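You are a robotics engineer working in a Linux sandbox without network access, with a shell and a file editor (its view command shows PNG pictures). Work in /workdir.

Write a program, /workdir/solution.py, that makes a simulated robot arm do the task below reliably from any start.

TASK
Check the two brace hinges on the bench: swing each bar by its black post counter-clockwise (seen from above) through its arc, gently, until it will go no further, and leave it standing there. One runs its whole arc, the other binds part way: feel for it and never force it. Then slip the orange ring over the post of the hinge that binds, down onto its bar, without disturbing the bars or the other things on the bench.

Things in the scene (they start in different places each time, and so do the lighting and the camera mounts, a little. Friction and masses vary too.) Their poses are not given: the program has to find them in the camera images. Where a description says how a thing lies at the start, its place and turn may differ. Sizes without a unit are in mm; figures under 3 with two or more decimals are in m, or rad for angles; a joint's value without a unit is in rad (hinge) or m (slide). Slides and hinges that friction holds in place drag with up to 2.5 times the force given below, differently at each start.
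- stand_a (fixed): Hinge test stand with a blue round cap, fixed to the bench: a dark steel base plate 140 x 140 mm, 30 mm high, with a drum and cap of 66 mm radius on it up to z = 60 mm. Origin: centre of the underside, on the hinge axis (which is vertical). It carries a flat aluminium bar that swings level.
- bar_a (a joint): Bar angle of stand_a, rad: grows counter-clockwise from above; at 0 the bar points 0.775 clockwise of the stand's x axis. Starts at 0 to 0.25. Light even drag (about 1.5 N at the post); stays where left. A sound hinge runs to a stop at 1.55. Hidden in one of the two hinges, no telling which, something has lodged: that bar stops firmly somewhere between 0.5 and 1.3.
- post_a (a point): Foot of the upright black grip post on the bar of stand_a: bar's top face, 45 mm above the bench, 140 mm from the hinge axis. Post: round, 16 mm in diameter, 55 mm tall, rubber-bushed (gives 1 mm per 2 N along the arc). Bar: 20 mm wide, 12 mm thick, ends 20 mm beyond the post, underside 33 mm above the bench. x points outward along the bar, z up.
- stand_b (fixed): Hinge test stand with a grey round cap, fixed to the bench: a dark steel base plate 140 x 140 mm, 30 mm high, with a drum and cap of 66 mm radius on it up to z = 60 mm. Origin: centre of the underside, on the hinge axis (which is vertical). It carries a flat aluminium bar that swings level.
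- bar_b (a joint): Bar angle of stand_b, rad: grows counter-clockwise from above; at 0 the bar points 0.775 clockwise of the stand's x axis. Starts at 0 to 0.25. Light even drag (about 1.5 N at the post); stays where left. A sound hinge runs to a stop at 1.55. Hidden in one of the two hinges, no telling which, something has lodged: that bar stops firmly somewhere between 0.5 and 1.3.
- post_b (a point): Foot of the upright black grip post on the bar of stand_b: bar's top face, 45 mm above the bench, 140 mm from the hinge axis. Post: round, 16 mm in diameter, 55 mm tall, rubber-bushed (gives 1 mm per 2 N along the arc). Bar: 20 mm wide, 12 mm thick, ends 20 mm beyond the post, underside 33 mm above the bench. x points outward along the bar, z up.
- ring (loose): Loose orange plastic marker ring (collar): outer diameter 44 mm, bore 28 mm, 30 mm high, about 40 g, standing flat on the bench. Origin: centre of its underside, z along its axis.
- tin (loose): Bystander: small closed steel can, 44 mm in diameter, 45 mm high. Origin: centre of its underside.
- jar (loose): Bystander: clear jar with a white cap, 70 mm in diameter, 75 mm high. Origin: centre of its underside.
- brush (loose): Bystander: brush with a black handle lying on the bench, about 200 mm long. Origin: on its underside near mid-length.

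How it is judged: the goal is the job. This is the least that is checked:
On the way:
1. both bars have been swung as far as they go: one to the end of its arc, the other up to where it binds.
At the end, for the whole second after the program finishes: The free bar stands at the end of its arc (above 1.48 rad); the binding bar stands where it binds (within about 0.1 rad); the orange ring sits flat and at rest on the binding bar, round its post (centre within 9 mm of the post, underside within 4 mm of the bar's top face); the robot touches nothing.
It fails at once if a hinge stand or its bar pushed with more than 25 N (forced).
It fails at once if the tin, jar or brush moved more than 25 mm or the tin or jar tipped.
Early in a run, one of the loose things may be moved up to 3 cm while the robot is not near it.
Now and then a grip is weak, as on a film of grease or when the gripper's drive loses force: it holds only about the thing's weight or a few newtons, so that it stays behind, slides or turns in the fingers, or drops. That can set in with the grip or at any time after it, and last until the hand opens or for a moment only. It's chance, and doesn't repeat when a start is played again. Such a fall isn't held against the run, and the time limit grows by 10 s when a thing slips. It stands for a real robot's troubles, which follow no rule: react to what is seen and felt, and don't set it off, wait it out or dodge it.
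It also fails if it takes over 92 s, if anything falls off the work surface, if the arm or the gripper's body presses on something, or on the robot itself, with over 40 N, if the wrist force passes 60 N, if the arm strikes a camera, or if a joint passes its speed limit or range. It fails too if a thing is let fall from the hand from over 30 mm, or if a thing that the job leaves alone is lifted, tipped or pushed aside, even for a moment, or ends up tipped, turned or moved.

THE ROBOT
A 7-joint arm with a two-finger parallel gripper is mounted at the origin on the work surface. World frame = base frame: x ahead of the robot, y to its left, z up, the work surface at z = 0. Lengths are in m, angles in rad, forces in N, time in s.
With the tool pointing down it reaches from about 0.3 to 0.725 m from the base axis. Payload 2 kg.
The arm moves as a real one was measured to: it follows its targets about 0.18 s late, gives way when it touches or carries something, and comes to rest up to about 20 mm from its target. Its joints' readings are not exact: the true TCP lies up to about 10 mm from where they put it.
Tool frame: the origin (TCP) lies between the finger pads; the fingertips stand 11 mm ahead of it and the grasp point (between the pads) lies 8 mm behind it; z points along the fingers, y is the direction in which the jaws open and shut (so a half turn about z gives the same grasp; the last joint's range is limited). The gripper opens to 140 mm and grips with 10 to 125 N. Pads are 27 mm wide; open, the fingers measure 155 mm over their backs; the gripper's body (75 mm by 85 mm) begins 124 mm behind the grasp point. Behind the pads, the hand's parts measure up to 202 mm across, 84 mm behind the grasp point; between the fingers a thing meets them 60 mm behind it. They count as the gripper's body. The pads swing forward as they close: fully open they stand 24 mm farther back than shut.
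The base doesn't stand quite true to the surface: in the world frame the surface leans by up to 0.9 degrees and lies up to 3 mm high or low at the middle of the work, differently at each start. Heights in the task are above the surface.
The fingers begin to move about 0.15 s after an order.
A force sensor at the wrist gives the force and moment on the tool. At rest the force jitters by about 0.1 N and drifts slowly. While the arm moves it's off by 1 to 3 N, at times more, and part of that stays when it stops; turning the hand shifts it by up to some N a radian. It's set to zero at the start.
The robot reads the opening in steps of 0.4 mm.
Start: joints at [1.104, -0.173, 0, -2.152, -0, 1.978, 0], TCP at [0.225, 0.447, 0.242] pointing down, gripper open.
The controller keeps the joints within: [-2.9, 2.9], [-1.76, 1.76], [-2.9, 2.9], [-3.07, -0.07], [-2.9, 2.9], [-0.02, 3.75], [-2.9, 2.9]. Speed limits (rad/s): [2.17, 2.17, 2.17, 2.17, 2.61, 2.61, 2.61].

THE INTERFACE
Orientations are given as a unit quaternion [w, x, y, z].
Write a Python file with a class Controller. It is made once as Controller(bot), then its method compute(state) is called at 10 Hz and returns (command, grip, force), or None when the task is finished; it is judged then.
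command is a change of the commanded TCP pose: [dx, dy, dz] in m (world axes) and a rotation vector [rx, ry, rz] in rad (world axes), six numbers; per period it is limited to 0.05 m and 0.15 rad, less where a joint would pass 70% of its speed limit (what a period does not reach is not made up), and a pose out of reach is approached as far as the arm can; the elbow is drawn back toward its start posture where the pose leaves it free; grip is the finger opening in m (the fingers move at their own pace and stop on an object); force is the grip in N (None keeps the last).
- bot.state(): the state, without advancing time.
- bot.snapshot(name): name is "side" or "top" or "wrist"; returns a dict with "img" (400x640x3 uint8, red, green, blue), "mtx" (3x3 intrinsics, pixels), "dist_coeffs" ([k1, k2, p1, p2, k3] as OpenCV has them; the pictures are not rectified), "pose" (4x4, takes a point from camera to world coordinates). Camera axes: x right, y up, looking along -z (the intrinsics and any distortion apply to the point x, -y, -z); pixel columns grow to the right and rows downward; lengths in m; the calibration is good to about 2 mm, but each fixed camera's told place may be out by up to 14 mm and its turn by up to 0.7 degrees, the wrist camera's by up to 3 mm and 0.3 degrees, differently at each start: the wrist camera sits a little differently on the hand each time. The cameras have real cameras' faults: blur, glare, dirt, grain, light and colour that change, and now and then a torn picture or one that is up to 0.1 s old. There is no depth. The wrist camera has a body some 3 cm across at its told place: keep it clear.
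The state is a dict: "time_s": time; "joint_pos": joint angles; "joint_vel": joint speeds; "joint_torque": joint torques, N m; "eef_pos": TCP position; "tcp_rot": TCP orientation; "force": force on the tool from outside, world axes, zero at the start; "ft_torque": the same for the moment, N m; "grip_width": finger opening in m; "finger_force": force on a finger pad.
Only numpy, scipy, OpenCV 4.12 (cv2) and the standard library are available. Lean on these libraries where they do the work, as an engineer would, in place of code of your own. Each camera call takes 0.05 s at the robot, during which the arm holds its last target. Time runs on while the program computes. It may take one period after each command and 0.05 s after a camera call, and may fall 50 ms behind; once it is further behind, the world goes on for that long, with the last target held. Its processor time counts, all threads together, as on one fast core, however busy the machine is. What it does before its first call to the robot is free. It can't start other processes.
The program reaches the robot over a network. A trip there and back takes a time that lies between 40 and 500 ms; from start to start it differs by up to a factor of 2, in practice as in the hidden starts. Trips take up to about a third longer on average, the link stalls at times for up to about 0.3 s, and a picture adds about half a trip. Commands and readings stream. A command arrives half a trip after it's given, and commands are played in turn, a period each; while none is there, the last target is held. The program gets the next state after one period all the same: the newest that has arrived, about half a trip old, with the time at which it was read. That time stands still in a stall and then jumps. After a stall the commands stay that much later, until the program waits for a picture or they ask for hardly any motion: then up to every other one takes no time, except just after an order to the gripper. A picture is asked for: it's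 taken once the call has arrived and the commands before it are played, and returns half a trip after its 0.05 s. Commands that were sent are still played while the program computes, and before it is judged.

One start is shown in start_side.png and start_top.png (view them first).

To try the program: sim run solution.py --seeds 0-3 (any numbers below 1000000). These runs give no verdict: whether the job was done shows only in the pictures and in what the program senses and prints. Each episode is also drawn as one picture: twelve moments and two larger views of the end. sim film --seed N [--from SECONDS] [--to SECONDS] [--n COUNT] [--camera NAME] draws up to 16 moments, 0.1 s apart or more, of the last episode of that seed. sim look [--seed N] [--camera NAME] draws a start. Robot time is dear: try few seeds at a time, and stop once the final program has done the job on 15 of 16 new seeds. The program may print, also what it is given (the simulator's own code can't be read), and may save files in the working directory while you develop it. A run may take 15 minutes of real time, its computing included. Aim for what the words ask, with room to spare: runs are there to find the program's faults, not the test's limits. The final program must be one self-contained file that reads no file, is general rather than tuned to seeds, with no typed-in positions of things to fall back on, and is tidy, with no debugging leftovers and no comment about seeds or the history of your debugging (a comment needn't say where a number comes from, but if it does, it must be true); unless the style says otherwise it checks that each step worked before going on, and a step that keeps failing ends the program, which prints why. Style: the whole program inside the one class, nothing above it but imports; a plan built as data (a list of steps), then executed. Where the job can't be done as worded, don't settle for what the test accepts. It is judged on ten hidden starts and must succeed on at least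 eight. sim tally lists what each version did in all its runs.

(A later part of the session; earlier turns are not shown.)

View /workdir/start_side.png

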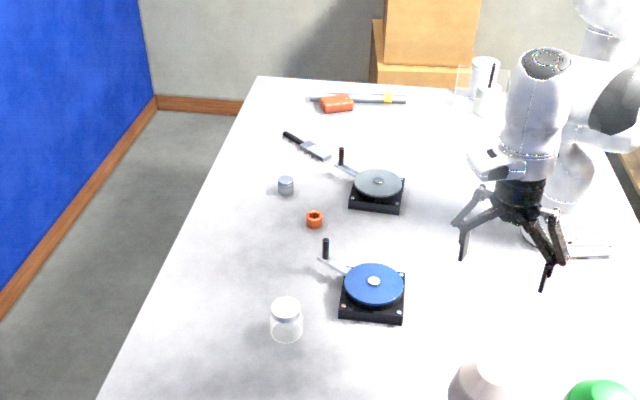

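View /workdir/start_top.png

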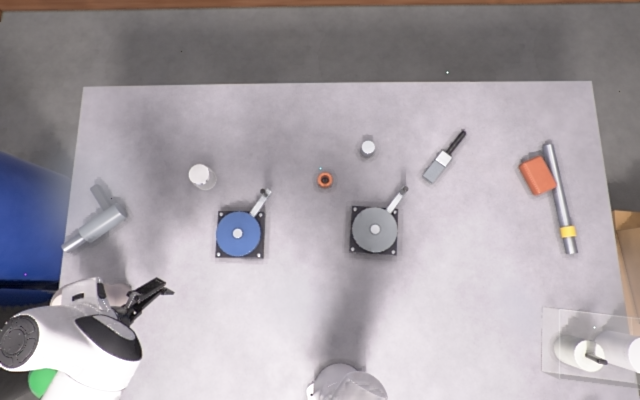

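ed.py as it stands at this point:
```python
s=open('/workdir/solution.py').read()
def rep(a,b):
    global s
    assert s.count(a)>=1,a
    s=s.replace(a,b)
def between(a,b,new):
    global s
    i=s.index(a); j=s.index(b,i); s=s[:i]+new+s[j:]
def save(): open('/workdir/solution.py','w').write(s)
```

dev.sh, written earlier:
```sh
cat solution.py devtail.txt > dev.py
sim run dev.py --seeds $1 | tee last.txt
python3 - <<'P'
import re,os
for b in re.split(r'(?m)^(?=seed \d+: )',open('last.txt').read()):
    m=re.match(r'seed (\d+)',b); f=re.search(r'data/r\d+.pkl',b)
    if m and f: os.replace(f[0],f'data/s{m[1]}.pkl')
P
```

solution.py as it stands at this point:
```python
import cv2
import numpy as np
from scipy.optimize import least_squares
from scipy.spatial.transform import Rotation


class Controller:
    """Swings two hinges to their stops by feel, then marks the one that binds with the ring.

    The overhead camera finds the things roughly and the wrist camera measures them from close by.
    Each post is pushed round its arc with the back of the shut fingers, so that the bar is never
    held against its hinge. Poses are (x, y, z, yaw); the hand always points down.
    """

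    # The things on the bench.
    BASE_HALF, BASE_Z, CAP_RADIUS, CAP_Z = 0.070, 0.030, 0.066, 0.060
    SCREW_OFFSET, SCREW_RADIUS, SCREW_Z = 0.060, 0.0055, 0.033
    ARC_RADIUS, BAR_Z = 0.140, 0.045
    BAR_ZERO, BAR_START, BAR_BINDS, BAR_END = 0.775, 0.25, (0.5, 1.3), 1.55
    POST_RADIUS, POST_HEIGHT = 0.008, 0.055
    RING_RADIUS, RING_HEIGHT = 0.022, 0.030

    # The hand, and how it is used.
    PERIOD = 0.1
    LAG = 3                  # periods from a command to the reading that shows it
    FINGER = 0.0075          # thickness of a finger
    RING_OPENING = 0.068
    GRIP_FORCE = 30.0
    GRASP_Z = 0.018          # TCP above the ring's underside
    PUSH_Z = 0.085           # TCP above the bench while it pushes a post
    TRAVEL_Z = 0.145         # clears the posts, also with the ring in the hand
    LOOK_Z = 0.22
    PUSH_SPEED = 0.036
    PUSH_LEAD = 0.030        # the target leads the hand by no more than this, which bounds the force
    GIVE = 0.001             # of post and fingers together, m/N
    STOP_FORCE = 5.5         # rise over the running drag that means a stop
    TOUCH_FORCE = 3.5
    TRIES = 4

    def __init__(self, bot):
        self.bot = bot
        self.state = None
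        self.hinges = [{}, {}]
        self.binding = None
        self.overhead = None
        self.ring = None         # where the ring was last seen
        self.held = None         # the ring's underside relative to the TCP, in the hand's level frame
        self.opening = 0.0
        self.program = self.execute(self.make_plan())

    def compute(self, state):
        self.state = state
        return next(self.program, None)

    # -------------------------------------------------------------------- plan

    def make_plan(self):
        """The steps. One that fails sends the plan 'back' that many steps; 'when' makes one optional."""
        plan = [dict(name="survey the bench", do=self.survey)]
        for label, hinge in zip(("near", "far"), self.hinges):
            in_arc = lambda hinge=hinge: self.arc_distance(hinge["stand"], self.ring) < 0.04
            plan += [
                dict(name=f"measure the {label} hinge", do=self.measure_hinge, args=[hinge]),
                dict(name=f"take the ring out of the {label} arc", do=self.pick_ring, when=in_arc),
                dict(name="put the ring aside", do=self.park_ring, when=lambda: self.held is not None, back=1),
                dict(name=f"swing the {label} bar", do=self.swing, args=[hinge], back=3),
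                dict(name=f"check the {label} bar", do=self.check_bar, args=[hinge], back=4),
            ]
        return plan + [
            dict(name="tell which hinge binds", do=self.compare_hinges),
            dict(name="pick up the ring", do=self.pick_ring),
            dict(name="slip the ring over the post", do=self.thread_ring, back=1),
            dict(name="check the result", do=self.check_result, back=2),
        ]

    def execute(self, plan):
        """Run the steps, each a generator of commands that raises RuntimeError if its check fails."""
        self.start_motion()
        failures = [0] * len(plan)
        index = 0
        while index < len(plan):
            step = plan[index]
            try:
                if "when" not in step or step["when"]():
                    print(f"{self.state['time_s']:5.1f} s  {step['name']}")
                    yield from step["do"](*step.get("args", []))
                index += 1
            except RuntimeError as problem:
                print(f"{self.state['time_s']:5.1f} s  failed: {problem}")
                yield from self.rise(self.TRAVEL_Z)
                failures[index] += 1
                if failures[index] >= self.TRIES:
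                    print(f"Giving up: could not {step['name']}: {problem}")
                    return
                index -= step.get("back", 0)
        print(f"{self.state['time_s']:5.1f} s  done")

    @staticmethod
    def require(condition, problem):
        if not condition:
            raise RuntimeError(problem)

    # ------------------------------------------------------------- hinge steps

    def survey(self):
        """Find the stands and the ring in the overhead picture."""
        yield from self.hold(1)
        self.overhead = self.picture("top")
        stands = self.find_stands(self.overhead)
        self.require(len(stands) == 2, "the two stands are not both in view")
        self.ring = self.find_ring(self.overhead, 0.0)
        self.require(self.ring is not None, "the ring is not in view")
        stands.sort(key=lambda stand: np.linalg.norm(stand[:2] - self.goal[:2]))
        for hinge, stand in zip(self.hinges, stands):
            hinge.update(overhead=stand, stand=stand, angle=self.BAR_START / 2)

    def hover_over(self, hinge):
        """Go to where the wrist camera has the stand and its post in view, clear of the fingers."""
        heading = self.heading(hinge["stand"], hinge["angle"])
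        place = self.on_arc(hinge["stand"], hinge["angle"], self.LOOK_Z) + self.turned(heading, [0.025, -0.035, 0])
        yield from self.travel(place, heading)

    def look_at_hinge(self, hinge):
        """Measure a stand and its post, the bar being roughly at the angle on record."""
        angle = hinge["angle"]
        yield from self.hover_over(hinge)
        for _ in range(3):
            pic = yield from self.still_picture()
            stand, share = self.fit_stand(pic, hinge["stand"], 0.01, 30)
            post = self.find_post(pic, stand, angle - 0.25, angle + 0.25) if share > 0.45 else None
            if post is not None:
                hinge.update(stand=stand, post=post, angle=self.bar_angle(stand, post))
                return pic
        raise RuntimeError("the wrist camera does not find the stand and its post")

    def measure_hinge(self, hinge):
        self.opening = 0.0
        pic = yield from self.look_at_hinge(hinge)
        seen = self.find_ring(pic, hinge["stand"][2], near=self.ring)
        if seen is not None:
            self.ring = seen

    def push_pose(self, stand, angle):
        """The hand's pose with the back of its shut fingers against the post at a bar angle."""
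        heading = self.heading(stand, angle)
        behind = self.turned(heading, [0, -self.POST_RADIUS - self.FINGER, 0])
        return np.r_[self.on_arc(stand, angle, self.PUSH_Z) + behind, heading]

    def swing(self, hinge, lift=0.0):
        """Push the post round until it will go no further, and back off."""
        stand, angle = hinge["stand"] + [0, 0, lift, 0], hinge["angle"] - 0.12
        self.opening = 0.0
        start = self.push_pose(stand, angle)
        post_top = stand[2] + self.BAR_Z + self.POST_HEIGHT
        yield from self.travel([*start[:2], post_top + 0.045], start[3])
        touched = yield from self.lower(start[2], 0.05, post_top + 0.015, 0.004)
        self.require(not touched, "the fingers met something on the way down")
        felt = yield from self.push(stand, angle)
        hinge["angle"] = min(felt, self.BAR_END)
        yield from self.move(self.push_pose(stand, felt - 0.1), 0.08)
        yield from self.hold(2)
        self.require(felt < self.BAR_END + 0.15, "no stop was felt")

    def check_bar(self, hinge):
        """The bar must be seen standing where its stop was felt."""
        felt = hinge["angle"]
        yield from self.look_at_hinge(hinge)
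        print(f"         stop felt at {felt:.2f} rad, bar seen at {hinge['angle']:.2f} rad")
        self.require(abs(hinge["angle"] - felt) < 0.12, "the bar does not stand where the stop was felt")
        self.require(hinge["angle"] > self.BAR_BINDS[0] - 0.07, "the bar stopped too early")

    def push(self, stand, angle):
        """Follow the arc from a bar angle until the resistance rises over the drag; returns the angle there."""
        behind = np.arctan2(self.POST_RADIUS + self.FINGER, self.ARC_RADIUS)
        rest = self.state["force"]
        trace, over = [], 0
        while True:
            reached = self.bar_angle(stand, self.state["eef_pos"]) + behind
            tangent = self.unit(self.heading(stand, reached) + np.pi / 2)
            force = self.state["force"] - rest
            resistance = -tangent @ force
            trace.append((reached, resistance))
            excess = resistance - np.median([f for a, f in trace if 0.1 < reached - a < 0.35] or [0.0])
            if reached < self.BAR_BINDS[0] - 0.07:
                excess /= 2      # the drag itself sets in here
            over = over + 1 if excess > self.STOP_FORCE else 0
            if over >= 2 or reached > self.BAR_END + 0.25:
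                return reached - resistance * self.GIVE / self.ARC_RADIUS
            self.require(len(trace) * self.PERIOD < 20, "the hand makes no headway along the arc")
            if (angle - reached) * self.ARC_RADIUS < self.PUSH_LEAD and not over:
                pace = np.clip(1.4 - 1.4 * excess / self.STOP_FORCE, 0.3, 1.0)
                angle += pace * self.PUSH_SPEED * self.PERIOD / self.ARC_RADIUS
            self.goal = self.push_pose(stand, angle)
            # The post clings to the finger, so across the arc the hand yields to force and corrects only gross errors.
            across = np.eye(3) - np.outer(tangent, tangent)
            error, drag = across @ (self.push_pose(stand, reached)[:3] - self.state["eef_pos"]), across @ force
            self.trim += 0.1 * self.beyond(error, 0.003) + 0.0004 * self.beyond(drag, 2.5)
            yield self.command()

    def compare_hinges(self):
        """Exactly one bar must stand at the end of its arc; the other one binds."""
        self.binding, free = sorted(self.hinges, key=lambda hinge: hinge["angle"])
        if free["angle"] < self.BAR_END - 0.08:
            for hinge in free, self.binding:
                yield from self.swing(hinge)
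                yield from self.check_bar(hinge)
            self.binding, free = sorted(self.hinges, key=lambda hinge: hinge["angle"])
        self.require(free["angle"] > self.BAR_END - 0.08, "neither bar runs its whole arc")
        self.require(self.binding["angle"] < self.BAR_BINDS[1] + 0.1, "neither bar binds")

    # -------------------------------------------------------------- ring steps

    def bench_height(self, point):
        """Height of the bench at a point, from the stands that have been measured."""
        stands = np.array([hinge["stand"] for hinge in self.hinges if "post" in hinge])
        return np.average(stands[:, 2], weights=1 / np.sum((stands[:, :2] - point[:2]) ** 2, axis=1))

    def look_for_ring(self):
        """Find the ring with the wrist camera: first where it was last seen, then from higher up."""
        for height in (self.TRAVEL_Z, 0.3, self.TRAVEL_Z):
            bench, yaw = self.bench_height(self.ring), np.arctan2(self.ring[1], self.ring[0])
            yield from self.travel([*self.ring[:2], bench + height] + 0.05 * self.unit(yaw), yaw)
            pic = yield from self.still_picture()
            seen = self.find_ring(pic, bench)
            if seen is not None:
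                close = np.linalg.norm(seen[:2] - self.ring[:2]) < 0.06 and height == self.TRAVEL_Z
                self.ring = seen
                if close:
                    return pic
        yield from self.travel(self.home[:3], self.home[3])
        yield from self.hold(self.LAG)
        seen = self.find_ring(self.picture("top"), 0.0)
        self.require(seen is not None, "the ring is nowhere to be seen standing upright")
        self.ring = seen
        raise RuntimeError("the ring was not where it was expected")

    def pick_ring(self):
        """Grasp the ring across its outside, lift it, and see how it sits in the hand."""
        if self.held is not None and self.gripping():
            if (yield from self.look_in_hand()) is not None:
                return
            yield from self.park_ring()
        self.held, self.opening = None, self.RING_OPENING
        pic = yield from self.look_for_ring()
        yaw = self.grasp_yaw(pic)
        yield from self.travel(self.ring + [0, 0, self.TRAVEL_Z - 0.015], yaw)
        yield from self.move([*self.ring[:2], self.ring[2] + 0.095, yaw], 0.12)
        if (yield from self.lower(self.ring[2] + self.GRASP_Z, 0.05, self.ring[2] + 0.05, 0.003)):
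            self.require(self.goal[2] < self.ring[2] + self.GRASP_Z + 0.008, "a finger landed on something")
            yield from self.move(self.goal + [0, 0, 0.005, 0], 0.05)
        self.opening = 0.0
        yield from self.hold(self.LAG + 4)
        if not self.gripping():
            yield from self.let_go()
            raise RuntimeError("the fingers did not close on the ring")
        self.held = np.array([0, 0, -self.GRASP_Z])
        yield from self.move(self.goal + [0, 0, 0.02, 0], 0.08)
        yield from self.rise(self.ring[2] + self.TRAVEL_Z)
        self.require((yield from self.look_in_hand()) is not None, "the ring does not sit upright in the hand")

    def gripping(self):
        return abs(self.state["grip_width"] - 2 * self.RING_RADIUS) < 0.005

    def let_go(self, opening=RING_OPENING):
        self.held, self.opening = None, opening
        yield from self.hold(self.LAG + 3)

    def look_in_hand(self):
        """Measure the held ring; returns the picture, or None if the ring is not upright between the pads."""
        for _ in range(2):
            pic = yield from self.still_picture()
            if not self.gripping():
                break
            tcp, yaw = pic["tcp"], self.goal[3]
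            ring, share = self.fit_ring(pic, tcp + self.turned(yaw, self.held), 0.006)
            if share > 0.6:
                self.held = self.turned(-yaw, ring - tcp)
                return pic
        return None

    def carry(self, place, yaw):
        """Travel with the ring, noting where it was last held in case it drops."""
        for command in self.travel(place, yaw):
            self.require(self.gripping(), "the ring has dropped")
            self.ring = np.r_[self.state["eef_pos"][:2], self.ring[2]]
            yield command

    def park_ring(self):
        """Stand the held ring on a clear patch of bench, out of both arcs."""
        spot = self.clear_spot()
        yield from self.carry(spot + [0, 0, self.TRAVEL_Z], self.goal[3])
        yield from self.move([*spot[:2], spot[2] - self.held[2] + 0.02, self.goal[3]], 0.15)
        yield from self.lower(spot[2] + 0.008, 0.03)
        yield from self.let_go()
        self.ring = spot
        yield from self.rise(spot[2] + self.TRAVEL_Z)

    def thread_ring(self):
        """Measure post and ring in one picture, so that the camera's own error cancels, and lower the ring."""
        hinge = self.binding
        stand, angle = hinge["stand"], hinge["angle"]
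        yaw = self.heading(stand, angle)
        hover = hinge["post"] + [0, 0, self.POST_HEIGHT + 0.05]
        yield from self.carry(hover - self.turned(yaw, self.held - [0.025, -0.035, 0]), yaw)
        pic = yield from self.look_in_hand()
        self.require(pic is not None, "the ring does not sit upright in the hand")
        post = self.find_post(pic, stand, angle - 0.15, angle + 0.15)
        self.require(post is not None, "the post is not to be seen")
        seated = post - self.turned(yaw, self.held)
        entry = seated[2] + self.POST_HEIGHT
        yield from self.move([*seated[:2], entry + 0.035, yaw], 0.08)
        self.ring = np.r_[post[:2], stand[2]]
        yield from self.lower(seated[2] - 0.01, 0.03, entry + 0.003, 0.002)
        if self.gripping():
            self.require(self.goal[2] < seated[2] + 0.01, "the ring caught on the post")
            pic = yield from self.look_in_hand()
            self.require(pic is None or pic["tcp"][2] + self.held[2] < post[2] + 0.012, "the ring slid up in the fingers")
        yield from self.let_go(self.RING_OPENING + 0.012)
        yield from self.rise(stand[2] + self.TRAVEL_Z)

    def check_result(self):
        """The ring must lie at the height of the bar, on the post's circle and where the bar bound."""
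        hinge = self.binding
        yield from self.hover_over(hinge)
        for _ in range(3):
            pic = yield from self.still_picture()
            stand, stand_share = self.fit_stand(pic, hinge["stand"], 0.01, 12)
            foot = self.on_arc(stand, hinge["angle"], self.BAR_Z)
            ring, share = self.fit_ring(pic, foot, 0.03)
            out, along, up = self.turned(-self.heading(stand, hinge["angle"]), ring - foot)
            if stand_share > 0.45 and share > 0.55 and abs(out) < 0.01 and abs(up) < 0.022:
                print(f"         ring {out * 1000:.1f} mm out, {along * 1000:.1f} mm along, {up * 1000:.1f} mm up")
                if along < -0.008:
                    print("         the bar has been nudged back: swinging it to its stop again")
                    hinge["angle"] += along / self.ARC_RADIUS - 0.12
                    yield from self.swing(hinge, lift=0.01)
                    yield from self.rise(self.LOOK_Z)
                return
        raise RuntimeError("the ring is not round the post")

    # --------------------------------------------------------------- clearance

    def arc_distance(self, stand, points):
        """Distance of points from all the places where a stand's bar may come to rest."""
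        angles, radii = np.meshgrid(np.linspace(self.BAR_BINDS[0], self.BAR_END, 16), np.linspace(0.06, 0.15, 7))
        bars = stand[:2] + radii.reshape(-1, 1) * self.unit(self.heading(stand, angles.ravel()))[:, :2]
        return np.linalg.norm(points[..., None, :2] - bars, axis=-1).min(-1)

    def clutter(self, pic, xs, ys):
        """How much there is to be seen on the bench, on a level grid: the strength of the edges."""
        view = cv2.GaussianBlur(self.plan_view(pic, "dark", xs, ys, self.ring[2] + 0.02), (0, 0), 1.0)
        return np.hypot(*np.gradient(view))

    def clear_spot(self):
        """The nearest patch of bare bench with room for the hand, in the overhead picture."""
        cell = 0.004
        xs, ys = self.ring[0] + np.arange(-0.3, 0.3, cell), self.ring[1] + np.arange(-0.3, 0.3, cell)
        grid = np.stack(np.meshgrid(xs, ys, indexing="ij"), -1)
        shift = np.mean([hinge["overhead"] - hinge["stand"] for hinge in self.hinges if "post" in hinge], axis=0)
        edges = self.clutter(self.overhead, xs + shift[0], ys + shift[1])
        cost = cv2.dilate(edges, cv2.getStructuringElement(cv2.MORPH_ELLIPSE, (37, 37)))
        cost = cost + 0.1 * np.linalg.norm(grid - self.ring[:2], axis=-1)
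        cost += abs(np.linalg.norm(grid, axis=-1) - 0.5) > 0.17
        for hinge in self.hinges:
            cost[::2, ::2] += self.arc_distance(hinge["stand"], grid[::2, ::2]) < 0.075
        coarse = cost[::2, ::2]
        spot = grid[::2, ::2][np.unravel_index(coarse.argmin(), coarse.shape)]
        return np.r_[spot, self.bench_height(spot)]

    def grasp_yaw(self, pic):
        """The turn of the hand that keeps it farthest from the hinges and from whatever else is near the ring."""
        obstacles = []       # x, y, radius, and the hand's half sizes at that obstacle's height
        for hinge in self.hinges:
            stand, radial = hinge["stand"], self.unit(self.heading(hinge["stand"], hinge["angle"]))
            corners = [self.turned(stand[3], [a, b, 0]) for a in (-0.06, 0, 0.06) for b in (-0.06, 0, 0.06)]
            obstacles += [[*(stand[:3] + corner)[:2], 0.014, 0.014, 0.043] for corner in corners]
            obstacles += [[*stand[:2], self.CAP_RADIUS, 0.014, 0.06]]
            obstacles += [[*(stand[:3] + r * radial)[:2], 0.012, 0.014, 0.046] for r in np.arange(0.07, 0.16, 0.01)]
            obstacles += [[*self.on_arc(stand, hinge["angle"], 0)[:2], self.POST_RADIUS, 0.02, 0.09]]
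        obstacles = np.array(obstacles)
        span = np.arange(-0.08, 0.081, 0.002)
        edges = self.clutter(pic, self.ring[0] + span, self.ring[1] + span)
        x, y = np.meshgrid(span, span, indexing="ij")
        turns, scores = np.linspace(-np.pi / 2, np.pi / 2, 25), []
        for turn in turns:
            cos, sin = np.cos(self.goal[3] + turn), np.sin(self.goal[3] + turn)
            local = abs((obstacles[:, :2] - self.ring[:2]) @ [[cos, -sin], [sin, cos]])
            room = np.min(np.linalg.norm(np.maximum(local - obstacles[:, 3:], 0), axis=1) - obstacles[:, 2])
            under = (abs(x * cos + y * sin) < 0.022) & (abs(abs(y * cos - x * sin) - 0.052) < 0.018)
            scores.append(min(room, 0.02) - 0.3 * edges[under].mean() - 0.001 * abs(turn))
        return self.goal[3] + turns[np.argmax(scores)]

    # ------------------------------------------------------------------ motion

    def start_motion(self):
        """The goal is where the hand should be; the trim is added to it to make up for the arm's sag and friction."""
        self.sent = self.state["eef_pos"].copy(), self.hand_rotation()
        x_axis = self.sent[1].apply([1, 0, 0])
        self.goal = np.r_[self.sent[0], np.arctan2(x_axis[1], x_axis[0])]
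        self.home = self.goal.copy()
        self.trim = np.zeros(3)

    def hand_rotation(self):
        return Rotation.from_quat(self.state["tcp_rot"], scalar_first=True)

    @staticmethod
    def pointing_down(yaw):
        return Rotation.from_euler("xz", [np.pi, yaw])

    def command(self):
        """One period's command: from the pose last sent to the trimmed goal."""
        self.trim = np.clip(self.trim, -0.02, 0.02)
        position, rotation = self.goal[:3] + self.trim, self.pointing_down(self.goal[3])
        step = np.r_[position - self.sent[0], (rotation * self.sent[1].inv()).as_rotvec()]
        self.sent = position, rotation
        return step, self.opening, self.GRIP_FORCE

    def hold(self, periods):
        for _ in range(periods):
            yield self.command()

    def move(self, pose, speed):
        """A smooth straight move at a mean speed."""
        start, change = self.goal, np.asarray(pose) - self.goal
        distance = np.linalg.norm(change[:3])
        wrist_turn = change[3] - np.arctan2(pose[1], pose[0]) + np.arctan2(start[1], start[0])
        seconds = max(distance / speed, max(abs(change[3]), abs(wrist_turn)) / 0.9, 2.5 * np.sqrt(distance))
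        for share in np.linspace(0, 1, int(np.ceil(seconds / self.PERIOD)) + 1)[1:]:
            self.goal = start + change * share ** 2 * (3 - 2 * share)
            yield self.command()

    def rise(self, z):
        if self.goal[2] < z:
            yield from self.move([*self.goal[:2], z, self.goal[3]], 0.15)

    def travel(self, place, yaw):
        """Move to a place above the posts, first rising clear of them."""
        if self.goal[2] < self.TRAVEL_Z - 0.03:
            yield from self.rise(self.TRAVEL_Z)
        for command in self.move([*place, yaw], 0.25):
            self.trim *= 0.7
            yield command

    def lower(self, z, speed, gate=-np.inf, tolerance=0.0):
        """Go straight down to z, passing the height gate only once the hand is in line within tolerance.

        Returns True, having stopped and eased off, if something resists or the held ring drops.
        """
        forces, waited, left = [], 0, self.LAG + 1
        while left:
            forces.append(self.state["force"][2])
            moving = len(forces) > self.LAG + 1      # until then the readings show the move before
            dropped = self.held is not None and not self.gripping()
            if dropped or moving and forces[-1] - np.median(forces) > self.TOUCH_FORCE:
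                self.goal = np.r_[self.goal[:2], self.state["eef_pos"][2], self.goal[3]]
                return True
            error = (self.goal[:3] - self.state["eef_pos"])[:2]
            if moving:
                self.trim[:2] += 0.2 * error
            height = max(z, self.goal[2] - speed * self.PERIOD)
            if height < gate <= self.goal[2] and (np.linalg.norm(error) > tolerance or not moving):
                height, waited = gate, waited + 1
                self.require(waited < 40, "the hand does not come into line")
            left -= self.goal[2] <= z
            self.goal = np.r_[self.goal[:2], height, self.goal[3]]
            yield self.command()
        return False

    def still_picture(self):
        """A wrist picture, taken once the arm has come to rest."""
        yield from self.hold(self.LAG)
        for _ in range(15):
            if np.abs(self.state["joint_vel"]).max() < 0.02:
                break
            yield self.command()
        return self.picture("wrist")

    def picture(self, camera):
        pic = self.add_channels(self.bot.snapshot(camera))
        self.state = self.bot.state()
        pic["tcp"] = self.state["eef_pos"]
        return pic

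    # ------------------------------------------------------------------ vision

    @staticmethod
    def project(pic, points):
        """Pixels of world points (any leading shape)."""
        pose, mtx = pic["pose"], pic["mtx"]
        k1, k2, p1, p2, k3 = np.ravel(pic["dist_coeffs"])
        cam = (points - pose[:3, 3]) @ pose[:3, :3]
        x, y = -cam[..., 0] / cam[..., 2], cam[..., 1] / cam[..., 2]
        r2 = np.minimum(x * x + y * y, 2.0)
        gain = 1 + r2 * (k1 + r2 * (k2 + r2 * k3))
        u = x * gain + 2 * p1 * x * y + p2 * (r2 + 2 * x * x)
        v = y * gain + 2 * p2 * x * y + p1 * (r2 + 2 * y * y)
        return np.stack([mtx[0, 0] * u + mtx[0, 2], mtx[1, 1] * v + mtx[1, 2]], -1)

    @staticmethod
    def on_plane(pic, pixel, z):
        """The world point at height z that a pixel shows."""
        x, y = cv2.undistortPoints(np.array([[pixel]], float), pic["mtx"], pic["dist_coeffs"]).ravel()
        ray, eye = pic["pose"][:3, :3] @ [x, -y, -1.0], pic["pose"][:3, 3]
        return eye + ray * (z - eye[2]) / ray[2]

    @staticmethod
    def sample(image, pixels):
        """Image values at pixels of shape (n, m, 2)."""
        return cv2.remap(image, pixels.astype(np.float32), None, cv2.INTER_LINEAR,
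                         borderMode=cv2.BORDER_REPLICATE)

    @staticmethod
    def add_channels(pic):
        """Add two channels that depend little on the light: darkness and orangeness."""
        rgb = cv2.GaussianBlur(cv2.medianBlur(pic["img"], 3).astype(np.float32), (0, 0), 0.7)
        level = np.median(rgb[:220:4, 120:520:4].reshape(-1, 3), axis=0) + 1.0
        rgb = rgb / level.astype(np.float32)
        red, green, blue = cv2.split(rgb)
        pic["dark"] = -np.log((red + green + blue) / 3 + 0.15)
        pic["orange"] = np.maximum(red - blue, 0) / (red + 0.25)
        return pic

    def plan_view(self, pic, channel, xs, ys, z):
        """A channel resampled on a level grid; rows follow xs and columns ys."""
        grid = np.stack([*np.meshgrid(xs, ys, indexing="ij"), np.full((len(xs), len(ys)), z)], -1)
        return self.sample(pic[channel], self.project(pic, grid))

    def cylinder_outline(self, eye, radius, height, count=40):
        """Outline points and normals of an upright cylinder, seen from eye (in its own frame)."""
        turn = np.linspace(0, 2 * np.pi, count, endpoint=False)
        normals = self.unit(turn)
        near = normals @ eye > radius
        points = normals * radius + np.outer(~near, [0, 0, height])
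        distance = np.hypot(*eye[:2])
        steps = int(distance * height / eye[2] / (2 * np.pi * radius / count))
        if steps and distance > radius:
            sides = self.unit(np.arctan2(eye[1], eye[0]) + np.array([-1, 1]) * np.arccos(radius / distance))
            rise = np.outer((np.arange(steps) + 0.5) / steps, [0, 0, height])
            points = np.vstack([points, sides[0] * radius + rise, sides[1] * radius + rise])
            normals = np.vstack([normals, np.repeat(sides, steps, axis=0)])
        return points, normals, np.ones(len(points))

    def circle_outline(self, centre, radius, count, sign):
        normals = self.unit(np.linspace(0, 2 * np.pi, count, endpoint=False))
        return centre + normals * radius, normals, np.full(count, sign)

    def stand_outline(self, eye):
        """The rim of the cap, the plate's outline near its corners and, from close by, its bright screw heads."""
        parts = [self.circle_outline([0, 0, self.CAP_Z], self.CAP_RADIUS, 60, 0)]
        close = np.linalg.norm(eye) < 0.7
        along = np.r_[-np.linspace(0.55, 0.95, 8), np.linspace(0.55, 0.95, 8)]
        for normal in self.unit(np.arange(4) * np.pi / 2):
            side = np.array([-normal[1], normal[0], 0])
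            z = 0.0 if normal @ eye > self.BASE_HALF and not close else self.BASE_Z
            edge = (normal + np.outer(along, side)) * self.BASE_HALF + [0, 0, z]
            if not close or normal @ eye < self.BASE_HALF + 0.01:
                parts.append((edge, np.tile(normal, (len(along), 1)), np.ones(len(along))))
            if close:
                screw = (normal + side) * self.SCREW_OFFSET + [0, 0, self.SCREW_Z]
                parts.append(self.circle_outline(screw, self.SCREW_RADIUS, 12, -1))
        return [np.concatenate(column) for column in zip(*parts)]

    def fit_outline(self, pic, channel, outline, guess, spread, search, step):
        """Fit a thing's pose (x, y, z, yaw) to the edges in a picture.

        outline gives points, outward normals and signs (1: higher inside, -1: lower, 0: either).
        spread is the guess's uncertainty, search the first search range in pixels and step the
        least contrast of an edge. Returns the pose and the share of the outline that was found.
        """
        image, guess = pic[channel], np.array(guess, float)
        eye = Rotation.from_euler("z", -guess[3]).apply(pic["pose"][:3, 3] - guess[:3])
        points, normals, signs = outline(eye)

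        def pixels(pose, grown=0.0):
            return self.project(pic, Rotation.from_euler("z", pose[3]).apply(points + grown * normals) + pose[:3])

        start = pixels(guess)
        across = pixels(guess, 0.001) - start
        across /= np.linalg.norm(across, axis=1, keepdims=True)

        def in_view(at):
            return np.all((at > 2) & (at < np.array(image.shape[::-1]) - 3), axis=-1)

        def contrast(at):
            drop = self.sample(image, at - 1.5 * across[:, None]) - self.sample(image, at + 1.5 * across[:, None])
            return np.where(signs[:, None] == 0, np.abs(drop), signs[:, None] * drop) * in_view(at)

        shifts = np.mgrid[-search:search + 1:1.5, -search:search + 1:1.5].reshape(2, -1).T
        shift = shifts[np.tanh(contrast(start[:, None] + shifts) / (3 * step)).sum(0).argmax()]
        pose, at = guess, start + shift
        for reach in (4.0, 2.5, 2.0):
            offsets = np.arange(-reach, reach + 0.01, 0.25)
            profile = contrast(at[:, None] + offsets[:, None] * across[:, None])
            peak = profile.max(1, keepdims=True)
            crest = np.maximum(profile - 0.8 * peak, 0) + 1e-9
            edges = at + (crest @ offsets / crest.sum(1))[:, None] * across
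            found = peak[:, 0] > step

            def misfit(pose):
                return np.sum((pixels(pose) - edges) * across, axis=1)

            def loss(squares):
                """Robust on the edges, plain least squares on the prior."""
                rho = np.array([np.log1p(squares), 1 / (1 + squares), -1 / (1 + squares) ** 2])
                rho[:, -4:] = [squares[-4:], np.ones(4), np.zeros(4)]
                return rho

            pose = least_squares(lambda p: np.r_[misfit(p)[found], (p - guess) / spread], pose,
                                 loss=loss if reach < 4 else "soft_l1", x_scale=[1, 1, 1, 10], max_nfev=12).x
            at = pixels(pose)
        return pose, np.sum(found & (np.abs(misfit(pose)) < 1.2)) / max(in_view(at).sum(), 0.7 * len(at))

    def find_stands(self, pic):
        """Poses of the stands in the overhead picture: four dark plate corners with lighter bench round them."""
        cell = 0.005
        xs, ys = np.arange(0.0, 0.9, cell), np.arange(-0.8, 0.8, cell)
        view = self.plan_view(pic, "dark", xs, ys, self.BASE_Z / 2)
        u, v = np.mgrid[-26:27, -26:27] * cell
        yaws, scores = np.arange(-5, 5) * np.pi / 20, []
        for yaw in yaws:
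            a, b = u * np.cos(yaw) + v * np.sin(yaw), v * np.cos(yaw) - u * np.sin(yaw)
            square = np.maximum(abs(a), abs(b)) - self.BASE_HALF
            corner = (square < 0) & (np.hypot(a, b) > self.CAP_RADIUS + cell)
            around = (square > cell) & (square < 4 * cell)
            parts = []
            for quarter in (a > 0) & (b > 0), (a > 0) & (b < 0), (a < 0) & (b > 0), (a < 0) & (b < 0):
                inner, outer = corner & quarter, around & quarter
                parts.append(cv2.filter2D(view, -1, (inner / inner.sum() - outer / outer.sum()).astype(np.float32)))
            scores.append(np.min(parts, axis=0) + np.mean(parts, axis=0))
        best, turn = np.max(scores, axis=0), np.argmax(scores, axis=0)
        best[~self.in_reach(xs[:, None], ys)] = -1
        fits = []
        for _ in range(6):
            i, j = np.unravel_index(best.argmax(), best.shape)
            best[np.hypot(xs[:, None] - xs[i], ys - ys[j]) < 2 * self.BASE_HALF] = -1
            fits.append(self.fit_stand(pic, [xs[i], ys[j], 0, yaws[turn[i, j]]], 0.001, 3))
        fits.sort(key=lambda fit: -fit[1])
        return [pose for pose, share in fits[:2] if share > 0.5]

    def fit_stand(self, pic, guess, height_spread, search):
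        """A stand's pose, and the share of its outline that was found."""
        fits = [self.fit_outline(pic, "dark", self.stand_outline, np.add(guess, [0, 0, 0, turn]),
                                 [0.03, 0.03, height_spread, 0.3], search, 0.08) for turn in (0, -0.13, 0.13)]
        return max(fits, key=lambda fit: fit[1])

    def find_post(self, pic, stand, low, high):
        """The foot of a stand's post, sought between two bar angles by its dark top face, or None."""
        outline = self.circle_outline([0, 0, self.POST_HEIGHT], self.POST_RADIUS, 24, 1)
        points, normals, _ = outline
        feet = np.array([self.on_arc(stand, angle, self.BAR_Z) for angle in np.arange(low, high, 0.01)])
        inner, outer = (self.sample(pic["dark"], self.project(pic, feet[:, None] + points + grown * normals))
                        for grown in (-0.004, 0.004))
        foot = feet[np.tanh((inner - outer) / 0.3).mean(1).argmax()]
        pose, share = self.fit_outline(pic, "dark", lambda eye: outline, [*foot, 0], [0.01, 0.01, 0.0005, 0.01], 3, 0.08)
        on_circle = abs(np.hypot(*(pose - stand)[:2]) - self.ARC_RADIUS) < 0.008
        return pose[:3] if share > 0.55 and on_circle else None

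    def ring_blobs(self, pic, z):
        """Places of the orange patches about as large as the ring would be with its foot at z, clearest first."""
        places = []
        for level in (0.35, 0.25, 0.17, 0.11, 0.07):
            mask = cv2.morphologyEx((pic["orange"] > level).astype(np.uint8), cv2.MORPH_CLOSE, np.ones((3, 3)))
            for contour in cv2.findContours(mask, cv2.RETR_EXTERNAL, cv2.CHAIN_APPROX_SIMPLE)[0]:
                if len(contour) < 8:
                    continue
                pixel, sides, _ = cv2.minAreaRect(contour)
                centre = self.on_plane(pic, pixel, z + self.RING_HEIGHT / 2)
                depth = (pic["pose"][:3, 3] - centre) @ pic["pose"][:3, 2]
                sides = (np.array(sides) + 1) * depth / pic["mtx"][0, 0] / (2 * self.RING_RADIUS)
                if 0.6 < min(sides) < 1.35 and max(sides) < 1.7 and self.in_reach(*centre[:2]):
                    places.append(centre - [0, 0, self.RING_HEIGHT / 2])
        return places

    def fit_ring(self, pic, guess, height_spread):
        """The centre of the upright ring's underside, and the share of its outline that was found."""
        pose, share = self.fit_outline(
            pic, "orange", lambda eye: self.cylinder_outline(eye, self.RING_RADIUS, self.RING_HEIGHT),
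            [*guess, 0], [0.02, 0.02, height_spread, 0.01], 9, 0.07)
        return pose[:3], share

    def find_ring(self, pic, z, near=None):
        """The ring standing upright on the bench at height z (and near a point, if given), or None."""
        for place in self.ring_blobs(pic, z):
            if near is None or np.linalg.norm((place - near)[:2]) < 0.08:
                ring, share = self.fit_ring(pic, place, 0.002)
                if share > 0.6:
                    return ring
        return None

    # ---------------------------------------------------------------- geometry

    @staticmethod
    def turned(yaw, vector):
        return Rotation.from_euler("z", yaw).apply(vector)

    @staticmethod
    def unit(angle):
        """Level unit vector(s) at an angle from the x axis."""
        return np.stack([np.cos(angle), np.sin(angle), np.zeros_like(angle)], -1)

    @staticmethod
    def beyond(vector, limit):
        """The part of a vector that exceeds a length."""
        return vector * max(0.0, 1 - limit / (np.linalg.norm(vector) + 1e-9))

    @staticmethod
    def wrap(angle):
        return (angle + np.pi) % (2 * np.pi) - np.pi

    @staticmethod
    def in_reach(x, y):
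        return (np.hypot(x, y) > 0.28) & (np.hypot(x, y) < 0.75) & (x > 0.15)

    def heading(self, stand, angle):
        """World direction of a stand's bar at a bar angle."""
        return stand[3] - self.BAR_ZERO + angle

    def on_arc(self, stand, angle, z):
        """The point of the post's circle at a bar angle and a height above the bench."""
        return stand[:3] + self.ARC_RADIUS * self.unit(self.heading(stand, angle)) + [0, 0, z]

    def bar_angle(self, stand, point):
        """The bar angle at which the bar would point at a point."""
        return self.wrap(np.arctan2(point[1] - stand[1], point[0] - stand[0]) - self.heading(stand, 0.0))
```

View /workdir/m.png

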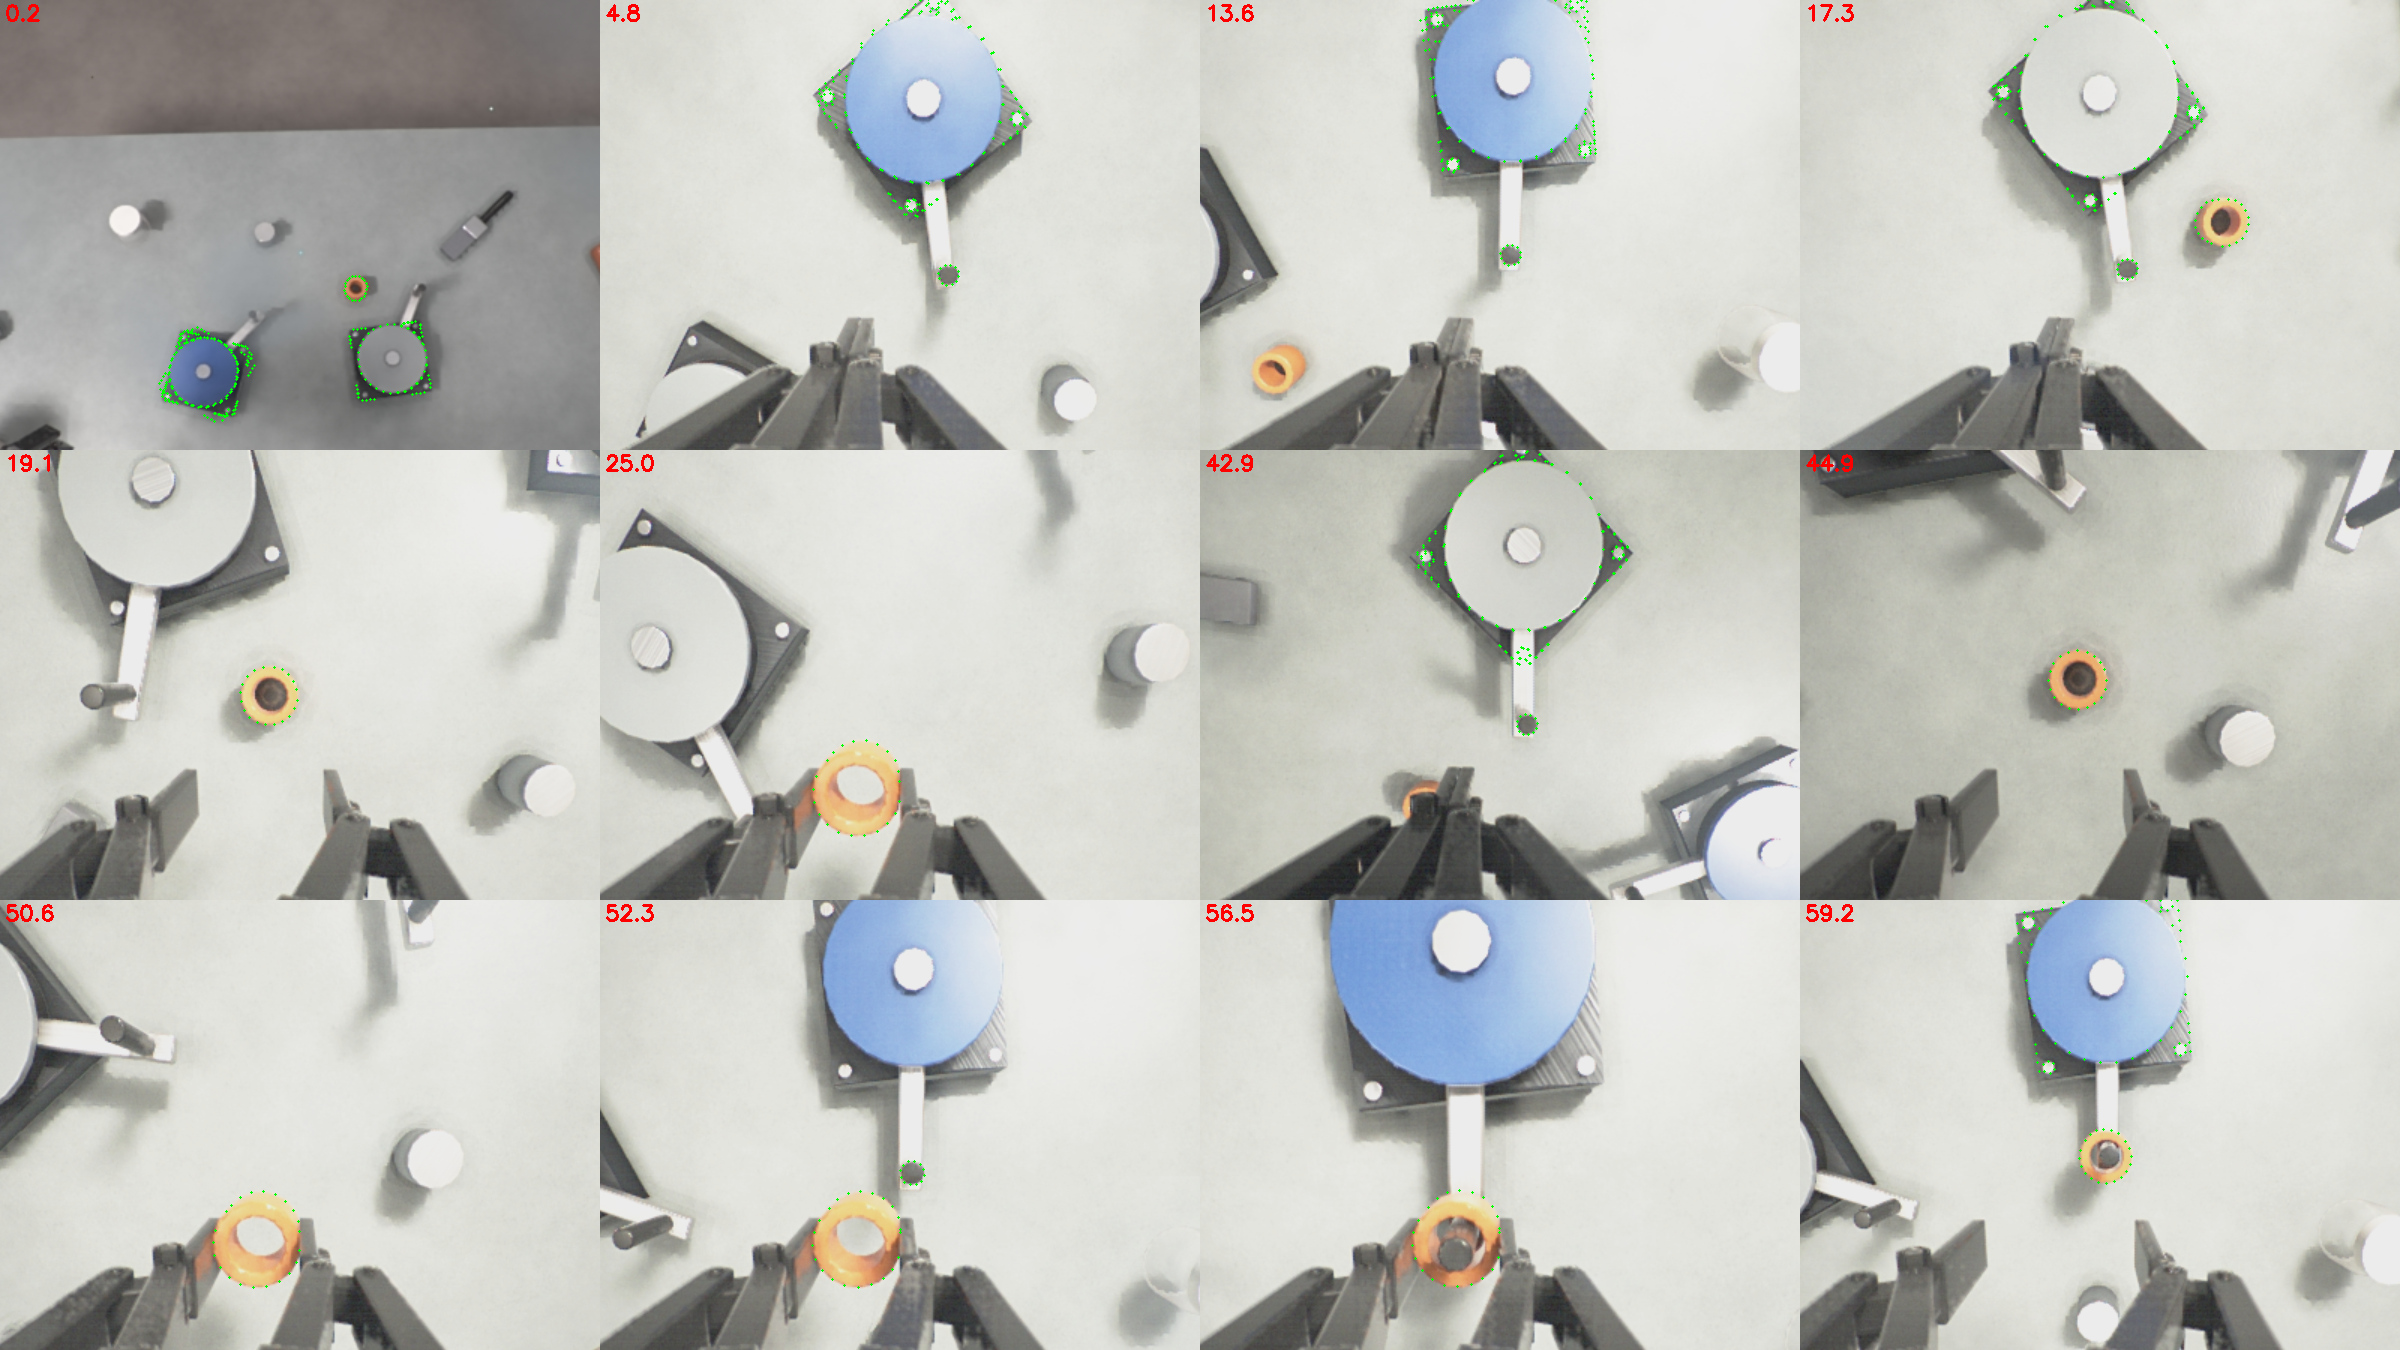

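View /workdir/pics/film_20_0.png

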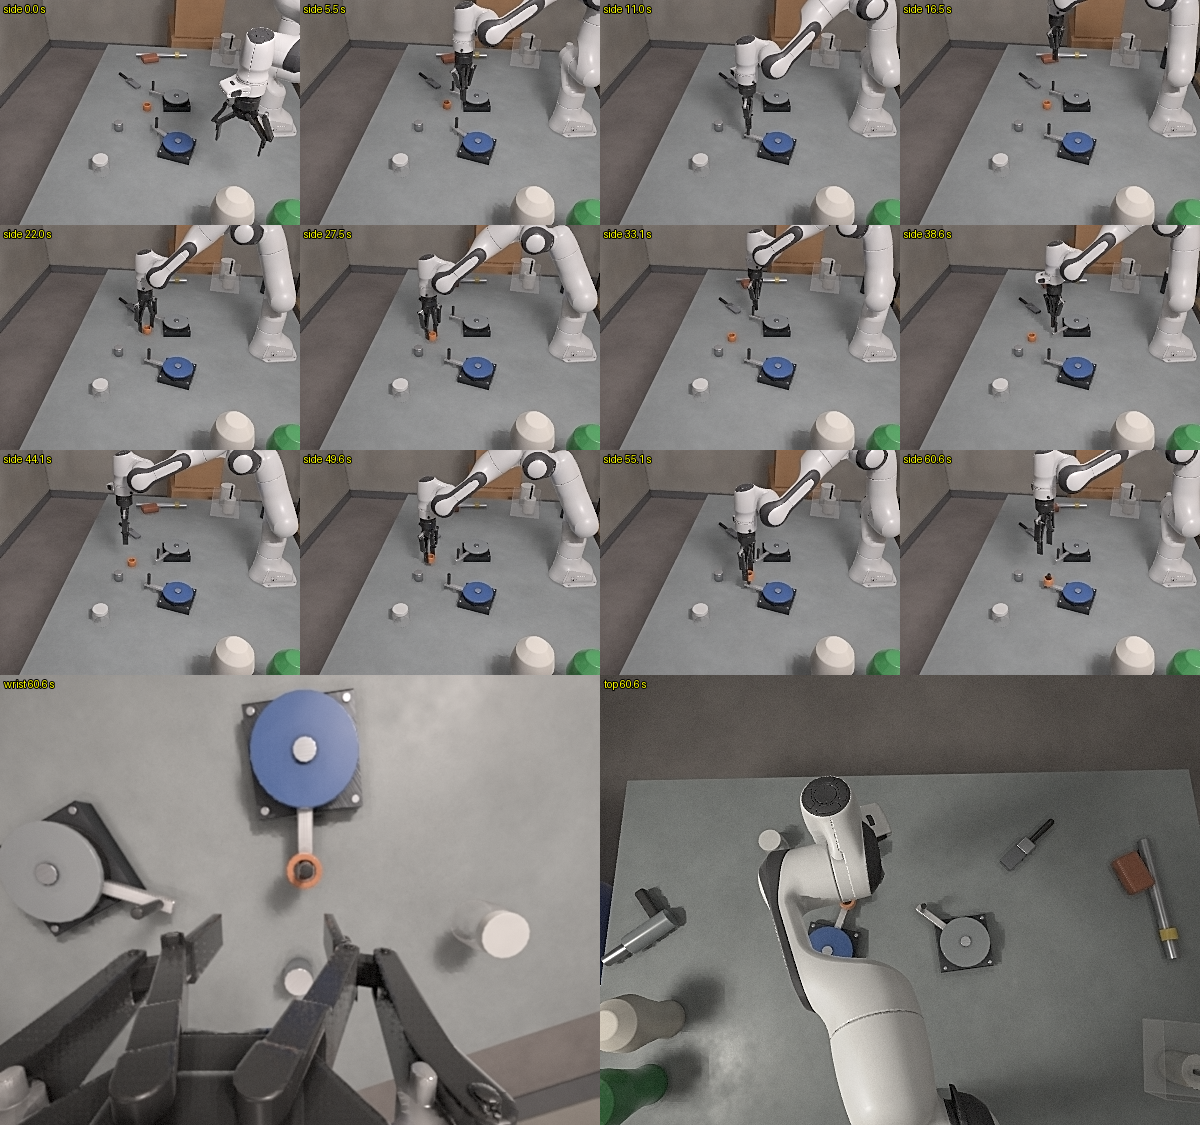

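```bash
cd /workdir; python3 - <<'E'
from ed import *
rep('''    RING_OPENING = 0.068
''','''    RING_OPENING, FULL_OPENING = 0.068, 0.14
''')
rep('''    PUSH_LEAD = 0.030        # the target leads the hand by no more than this, which bounds the force
''','''    PUSH_LEAD = 0.032, 0.045  # lead of the target over the hand: for full pace, and at most (this bounds the force)
''')
rep('''    PUSH_SPEED =''','''    LOOK_REACH = 0.70        # pictures are taken no farther out than this
    PUSH_SPEED =''')
between('''        place = self.on_arc(hinge["stand"], hinge["angle"], self.LOOK_Z)''','''    def look_at_hinge''','''        place = self.on_arc(hinge["stand"], hinge["angle"], self.LOOK_Z) + self.turned(heading, [0.01, -0.02, 0])
        yield from self.rise(self.TRAVEL_Z - 0.02)
        self.opening = self.FULL_OPENING
        yield from self.travel(self.within_reach(place), heading)

''')
rep('''    def measure_hinge(self, hinge):
        self.opening = 0.0
''','''    def measure_hinge(self, hinge):
        """Measure a hinge before it is swung, and the ring too if that is in the picture."""
''')
between('''        rest = self.state["force"]
''','''    def check_bar''','''@@''') if False else None
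between('''        rest = self.state["force"]
''','''    def compare_hinges''','''        rest = mean = self.state["force"]
        trace, over = [], 0
        while True:
            hand, force = self.state["eef_pos"], self.state["force"]
            reached = self.bar_angle(stand, hand) + behind
            tangent = self.unit(self.heading(stand, reached) + np.pi / 2)
            resistance = tangent @ (rest - force)
            trace.append((reached, resistance))
            excess = resistance - np.median([f for a, f in trace if 0.1 < reached - a < 0.35] or [0.0])
            if reached < self.BAR_BINDS[0] - 0.07:
                excess /= 2      # the drag itself sets in here
            over = over + 1 if excess > self.STOP_FORCE else 0
            stalled = len(trace) > 25 and reached - trace[-25][0] < 0.02
            if over >= 2 or stalled or reached > self.BAR_END + 0.25:
                return reached - max(excess + 2.0, 0.0) * self.GIVE / self.ARC_RADIUS
            lead = tangent @ (self.goal[:3] + self.trim - hand)
            pace = np.clip(1.4 - 1.4 * excess / self.STOP_FORCE, 0.3, 1.0 if lead < self.PUSH_LEAD[0] else 0.3)
            if lead < self.PUSH_LEAD[1] and not over:
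                angle += pace * self.PUSH_SPEED * self.PERIOD / self.ARC_RADIUS
            self.goal = self.push_pose(stand, angle)
            # The post clings to the finger: across the arc, yield to it and correct only gross errors.
            across = np.eye(3) - np.outer(tangent, tangent)
            mean = mean + 0.06 * (force - mean)
            self.trim += 0.1 * self.beyond(across @ (self.push_pose(stand, reached)[:3] - hand), 0.0035)
            self.trim += 0.0004 * self.beyond(across @ (force - mean), 2.0)
            yield self.command()

''')
rep('''yield from self.travel([*self.ring[:2], bench + height] + 0.05 * self.unit(yaw), yaw)''','''yield from self.travel(self.within_reach([*self.ring[:2], bench + height] + 0.05 * self.unit(yaw)), yaw)''')
rep("self.held - [0.025, -0.035, 0]","self.held - [0.015, -0.05, 0]")
rep("(37, 37)","(43, 43)")
rep("- 0.5) > 0.17","- 0.5) > 0.14")
rep('''            height = max(z, self.goal[2] - speed * self.PERIOD)
''','''            height = max(z, self.goal[2] - speed * self.PERIOD * (0.5 if self.goal[2] < z + 0.016 else 1.0))
''')
rep('''"""Go straight down to z, passing the height gate only once the hand is in line within tolerance.
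''','''"""Go straight down to z, slowly at the end, passing the height gate only if in line within tolerance.
''')
rep('''    def heading(self''','''    def within_reach(self, place):
        return place - self.beyond(place * [1, 1, 0], self.LOOK_REACH)

    def heading(self''')
save()
E
bash dev.sh 5,13,10,3,7,8 | grep -v -E "s  (survey|measure|check the|tell)|data/r"
```

```text
seed 5: ran (53.88 s, 0.78 s of it while the program computed)
  peaks (forces smoothed over 0.04 s; joint_speed as a share of its limit): {'wrist_N': 10.27, 'joint_speed': 0.62}
  printed:
      5.0 s  swing the near bar
             stop felt at 1.14 rad, bar seen at 1.15 rad
     20.6 s  swing the far bar
             stop felt at 1.55 rad, bar seen at 1.55 rad
     33.9 s  pick up the ring
     42.1 s  slip the ring over the post
             ring 7.1 mm out, -1.4 mm along, -5.2 mm up
     52.5 s  done
seed 13: ran (69.1 s, 0.82 s of it while the program computed)
  peaks (forces smoothed over 0.04 s; joint_speed as a share of its limit): {'wrist_N': 10.42, 'joint_speed': 0.53}
  printed:
      5.0 s  swing the near bar
             stop felt at 1.55 rad, bar seen at 1.55 rad
     22.3 s  take the ring out of the far arc
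     30.9 s  put the ring aside
     36.0 s  swing the far bar
             stop felt at 0.67 rad, bar seen at 0.66 rad
     47.1 s  pick up the ring
     55.9 s  slip the ring over the post
             ring 0.9 mm out, -2.4 mm along, -7.8 mm up
     67.7 s  done
seed 10: ran (52.79 s, 0.78 s of it while the program computed)
  peaks (forces smoothed over 0.04 s; joint_speed as a share of its limit): {'wrist_N': 11.04, 'joint_speed': 0.41}
  printed:
      5.2 s  swing the near bar
             stop felt at 1.55 rad, bar seen at 1.55 rad
     23.1 s  swing the far bar
             stop felt at 0.71 rad, bar seen at 0.67 rad
     33.1 s  pick up the ring
     40.8 s  slip the ring over the post
             ring 1.6 mm out, -3.5 mm along, -8.4 mm up
     51.4 s  done
seed 3: ran (53.93 s, 0.74 s of it while the program computed)
  peaks (forces smoothed over 0.04 s; joint_speed as a share of its limit): {'wrist_N': 9.62, 'joint_speed': 0.37}
  printed:
      4.7 s  swing the near bar
             stop felt at 1.55 rad, bar seen at 1.56 rad
     22.0 s  swing the far bar
             stop felt at 0.68 rad, bar seen at 0.67 rad
     31.8 s  pick up the ring
     41.2 s  slip the ring over the post
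             ring -1.6 mm out, -2.5 mm along, -6.6 mm up
     52.5 s  done
seed 7: ran (70.18 s, 0.82 s of it while the program computed)
  peaks (forces smoothed over 0.04 s; joint_speed as a share of its limit): {'wrist_N': 9.68, 'joint_speed': 0.49}
  printed:
      4.7 s  swing the near bar
             stop felt at 0.67 rad, bar seen at 0.66 rad
     18.0 s  take the ring out of the far arc
     26.0 s  put the ring aside
     30.6 s  swing the far bar
             stop felt at 1.55 rad, bar seen at 1.56 rad
     44.7 s  pick up the ring
     52.2 s  failed: the ring does not sit upright in the hand
     52.3 s  pick up the ring
     59.3 s  slip the ring over the post
             ring 2.2 mm out, -2.5 mm along, -5.7 mm up
     68.8 s  done
seed 8: ran (50.79 s, 0.77 s of it while the program computed)
  peaks (forces smoothed over 0.04 s; joint_speed as a share of its limit): {'wrist_N': 13.04, 'joint_speed': 0.47}
  printed:
      4.5 s  swing the near bar
             stop felt at 0.67 rad, bar seen at 0.67 rad
     18.3 s  swing the far bar
             stop felt at 1.55 rad, bar seen at 1.56 rad
     31.7 s  pick up the ring
     39.3 s  slip the ring over the post
             ring 3.5 mm out, -2.7 mm along, -5.6 mm up
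     49.4 s  done
seed 3 drawn, picture: /workdir/pics/film_26_3.png
seed 5 drawn, picture: /workdir/pics/film_26_5.png
seed 7 drawn, picture: /workdir/pics/film_26_7.png
seed 8 drawn, picture: /workdir/pics/film_26_8.png
seed 10 drawn, picture: /workdir/pics/film_26_10.png
seed 13 drawn, picture: /workdir/pics/film_26_13.png
6 run
```

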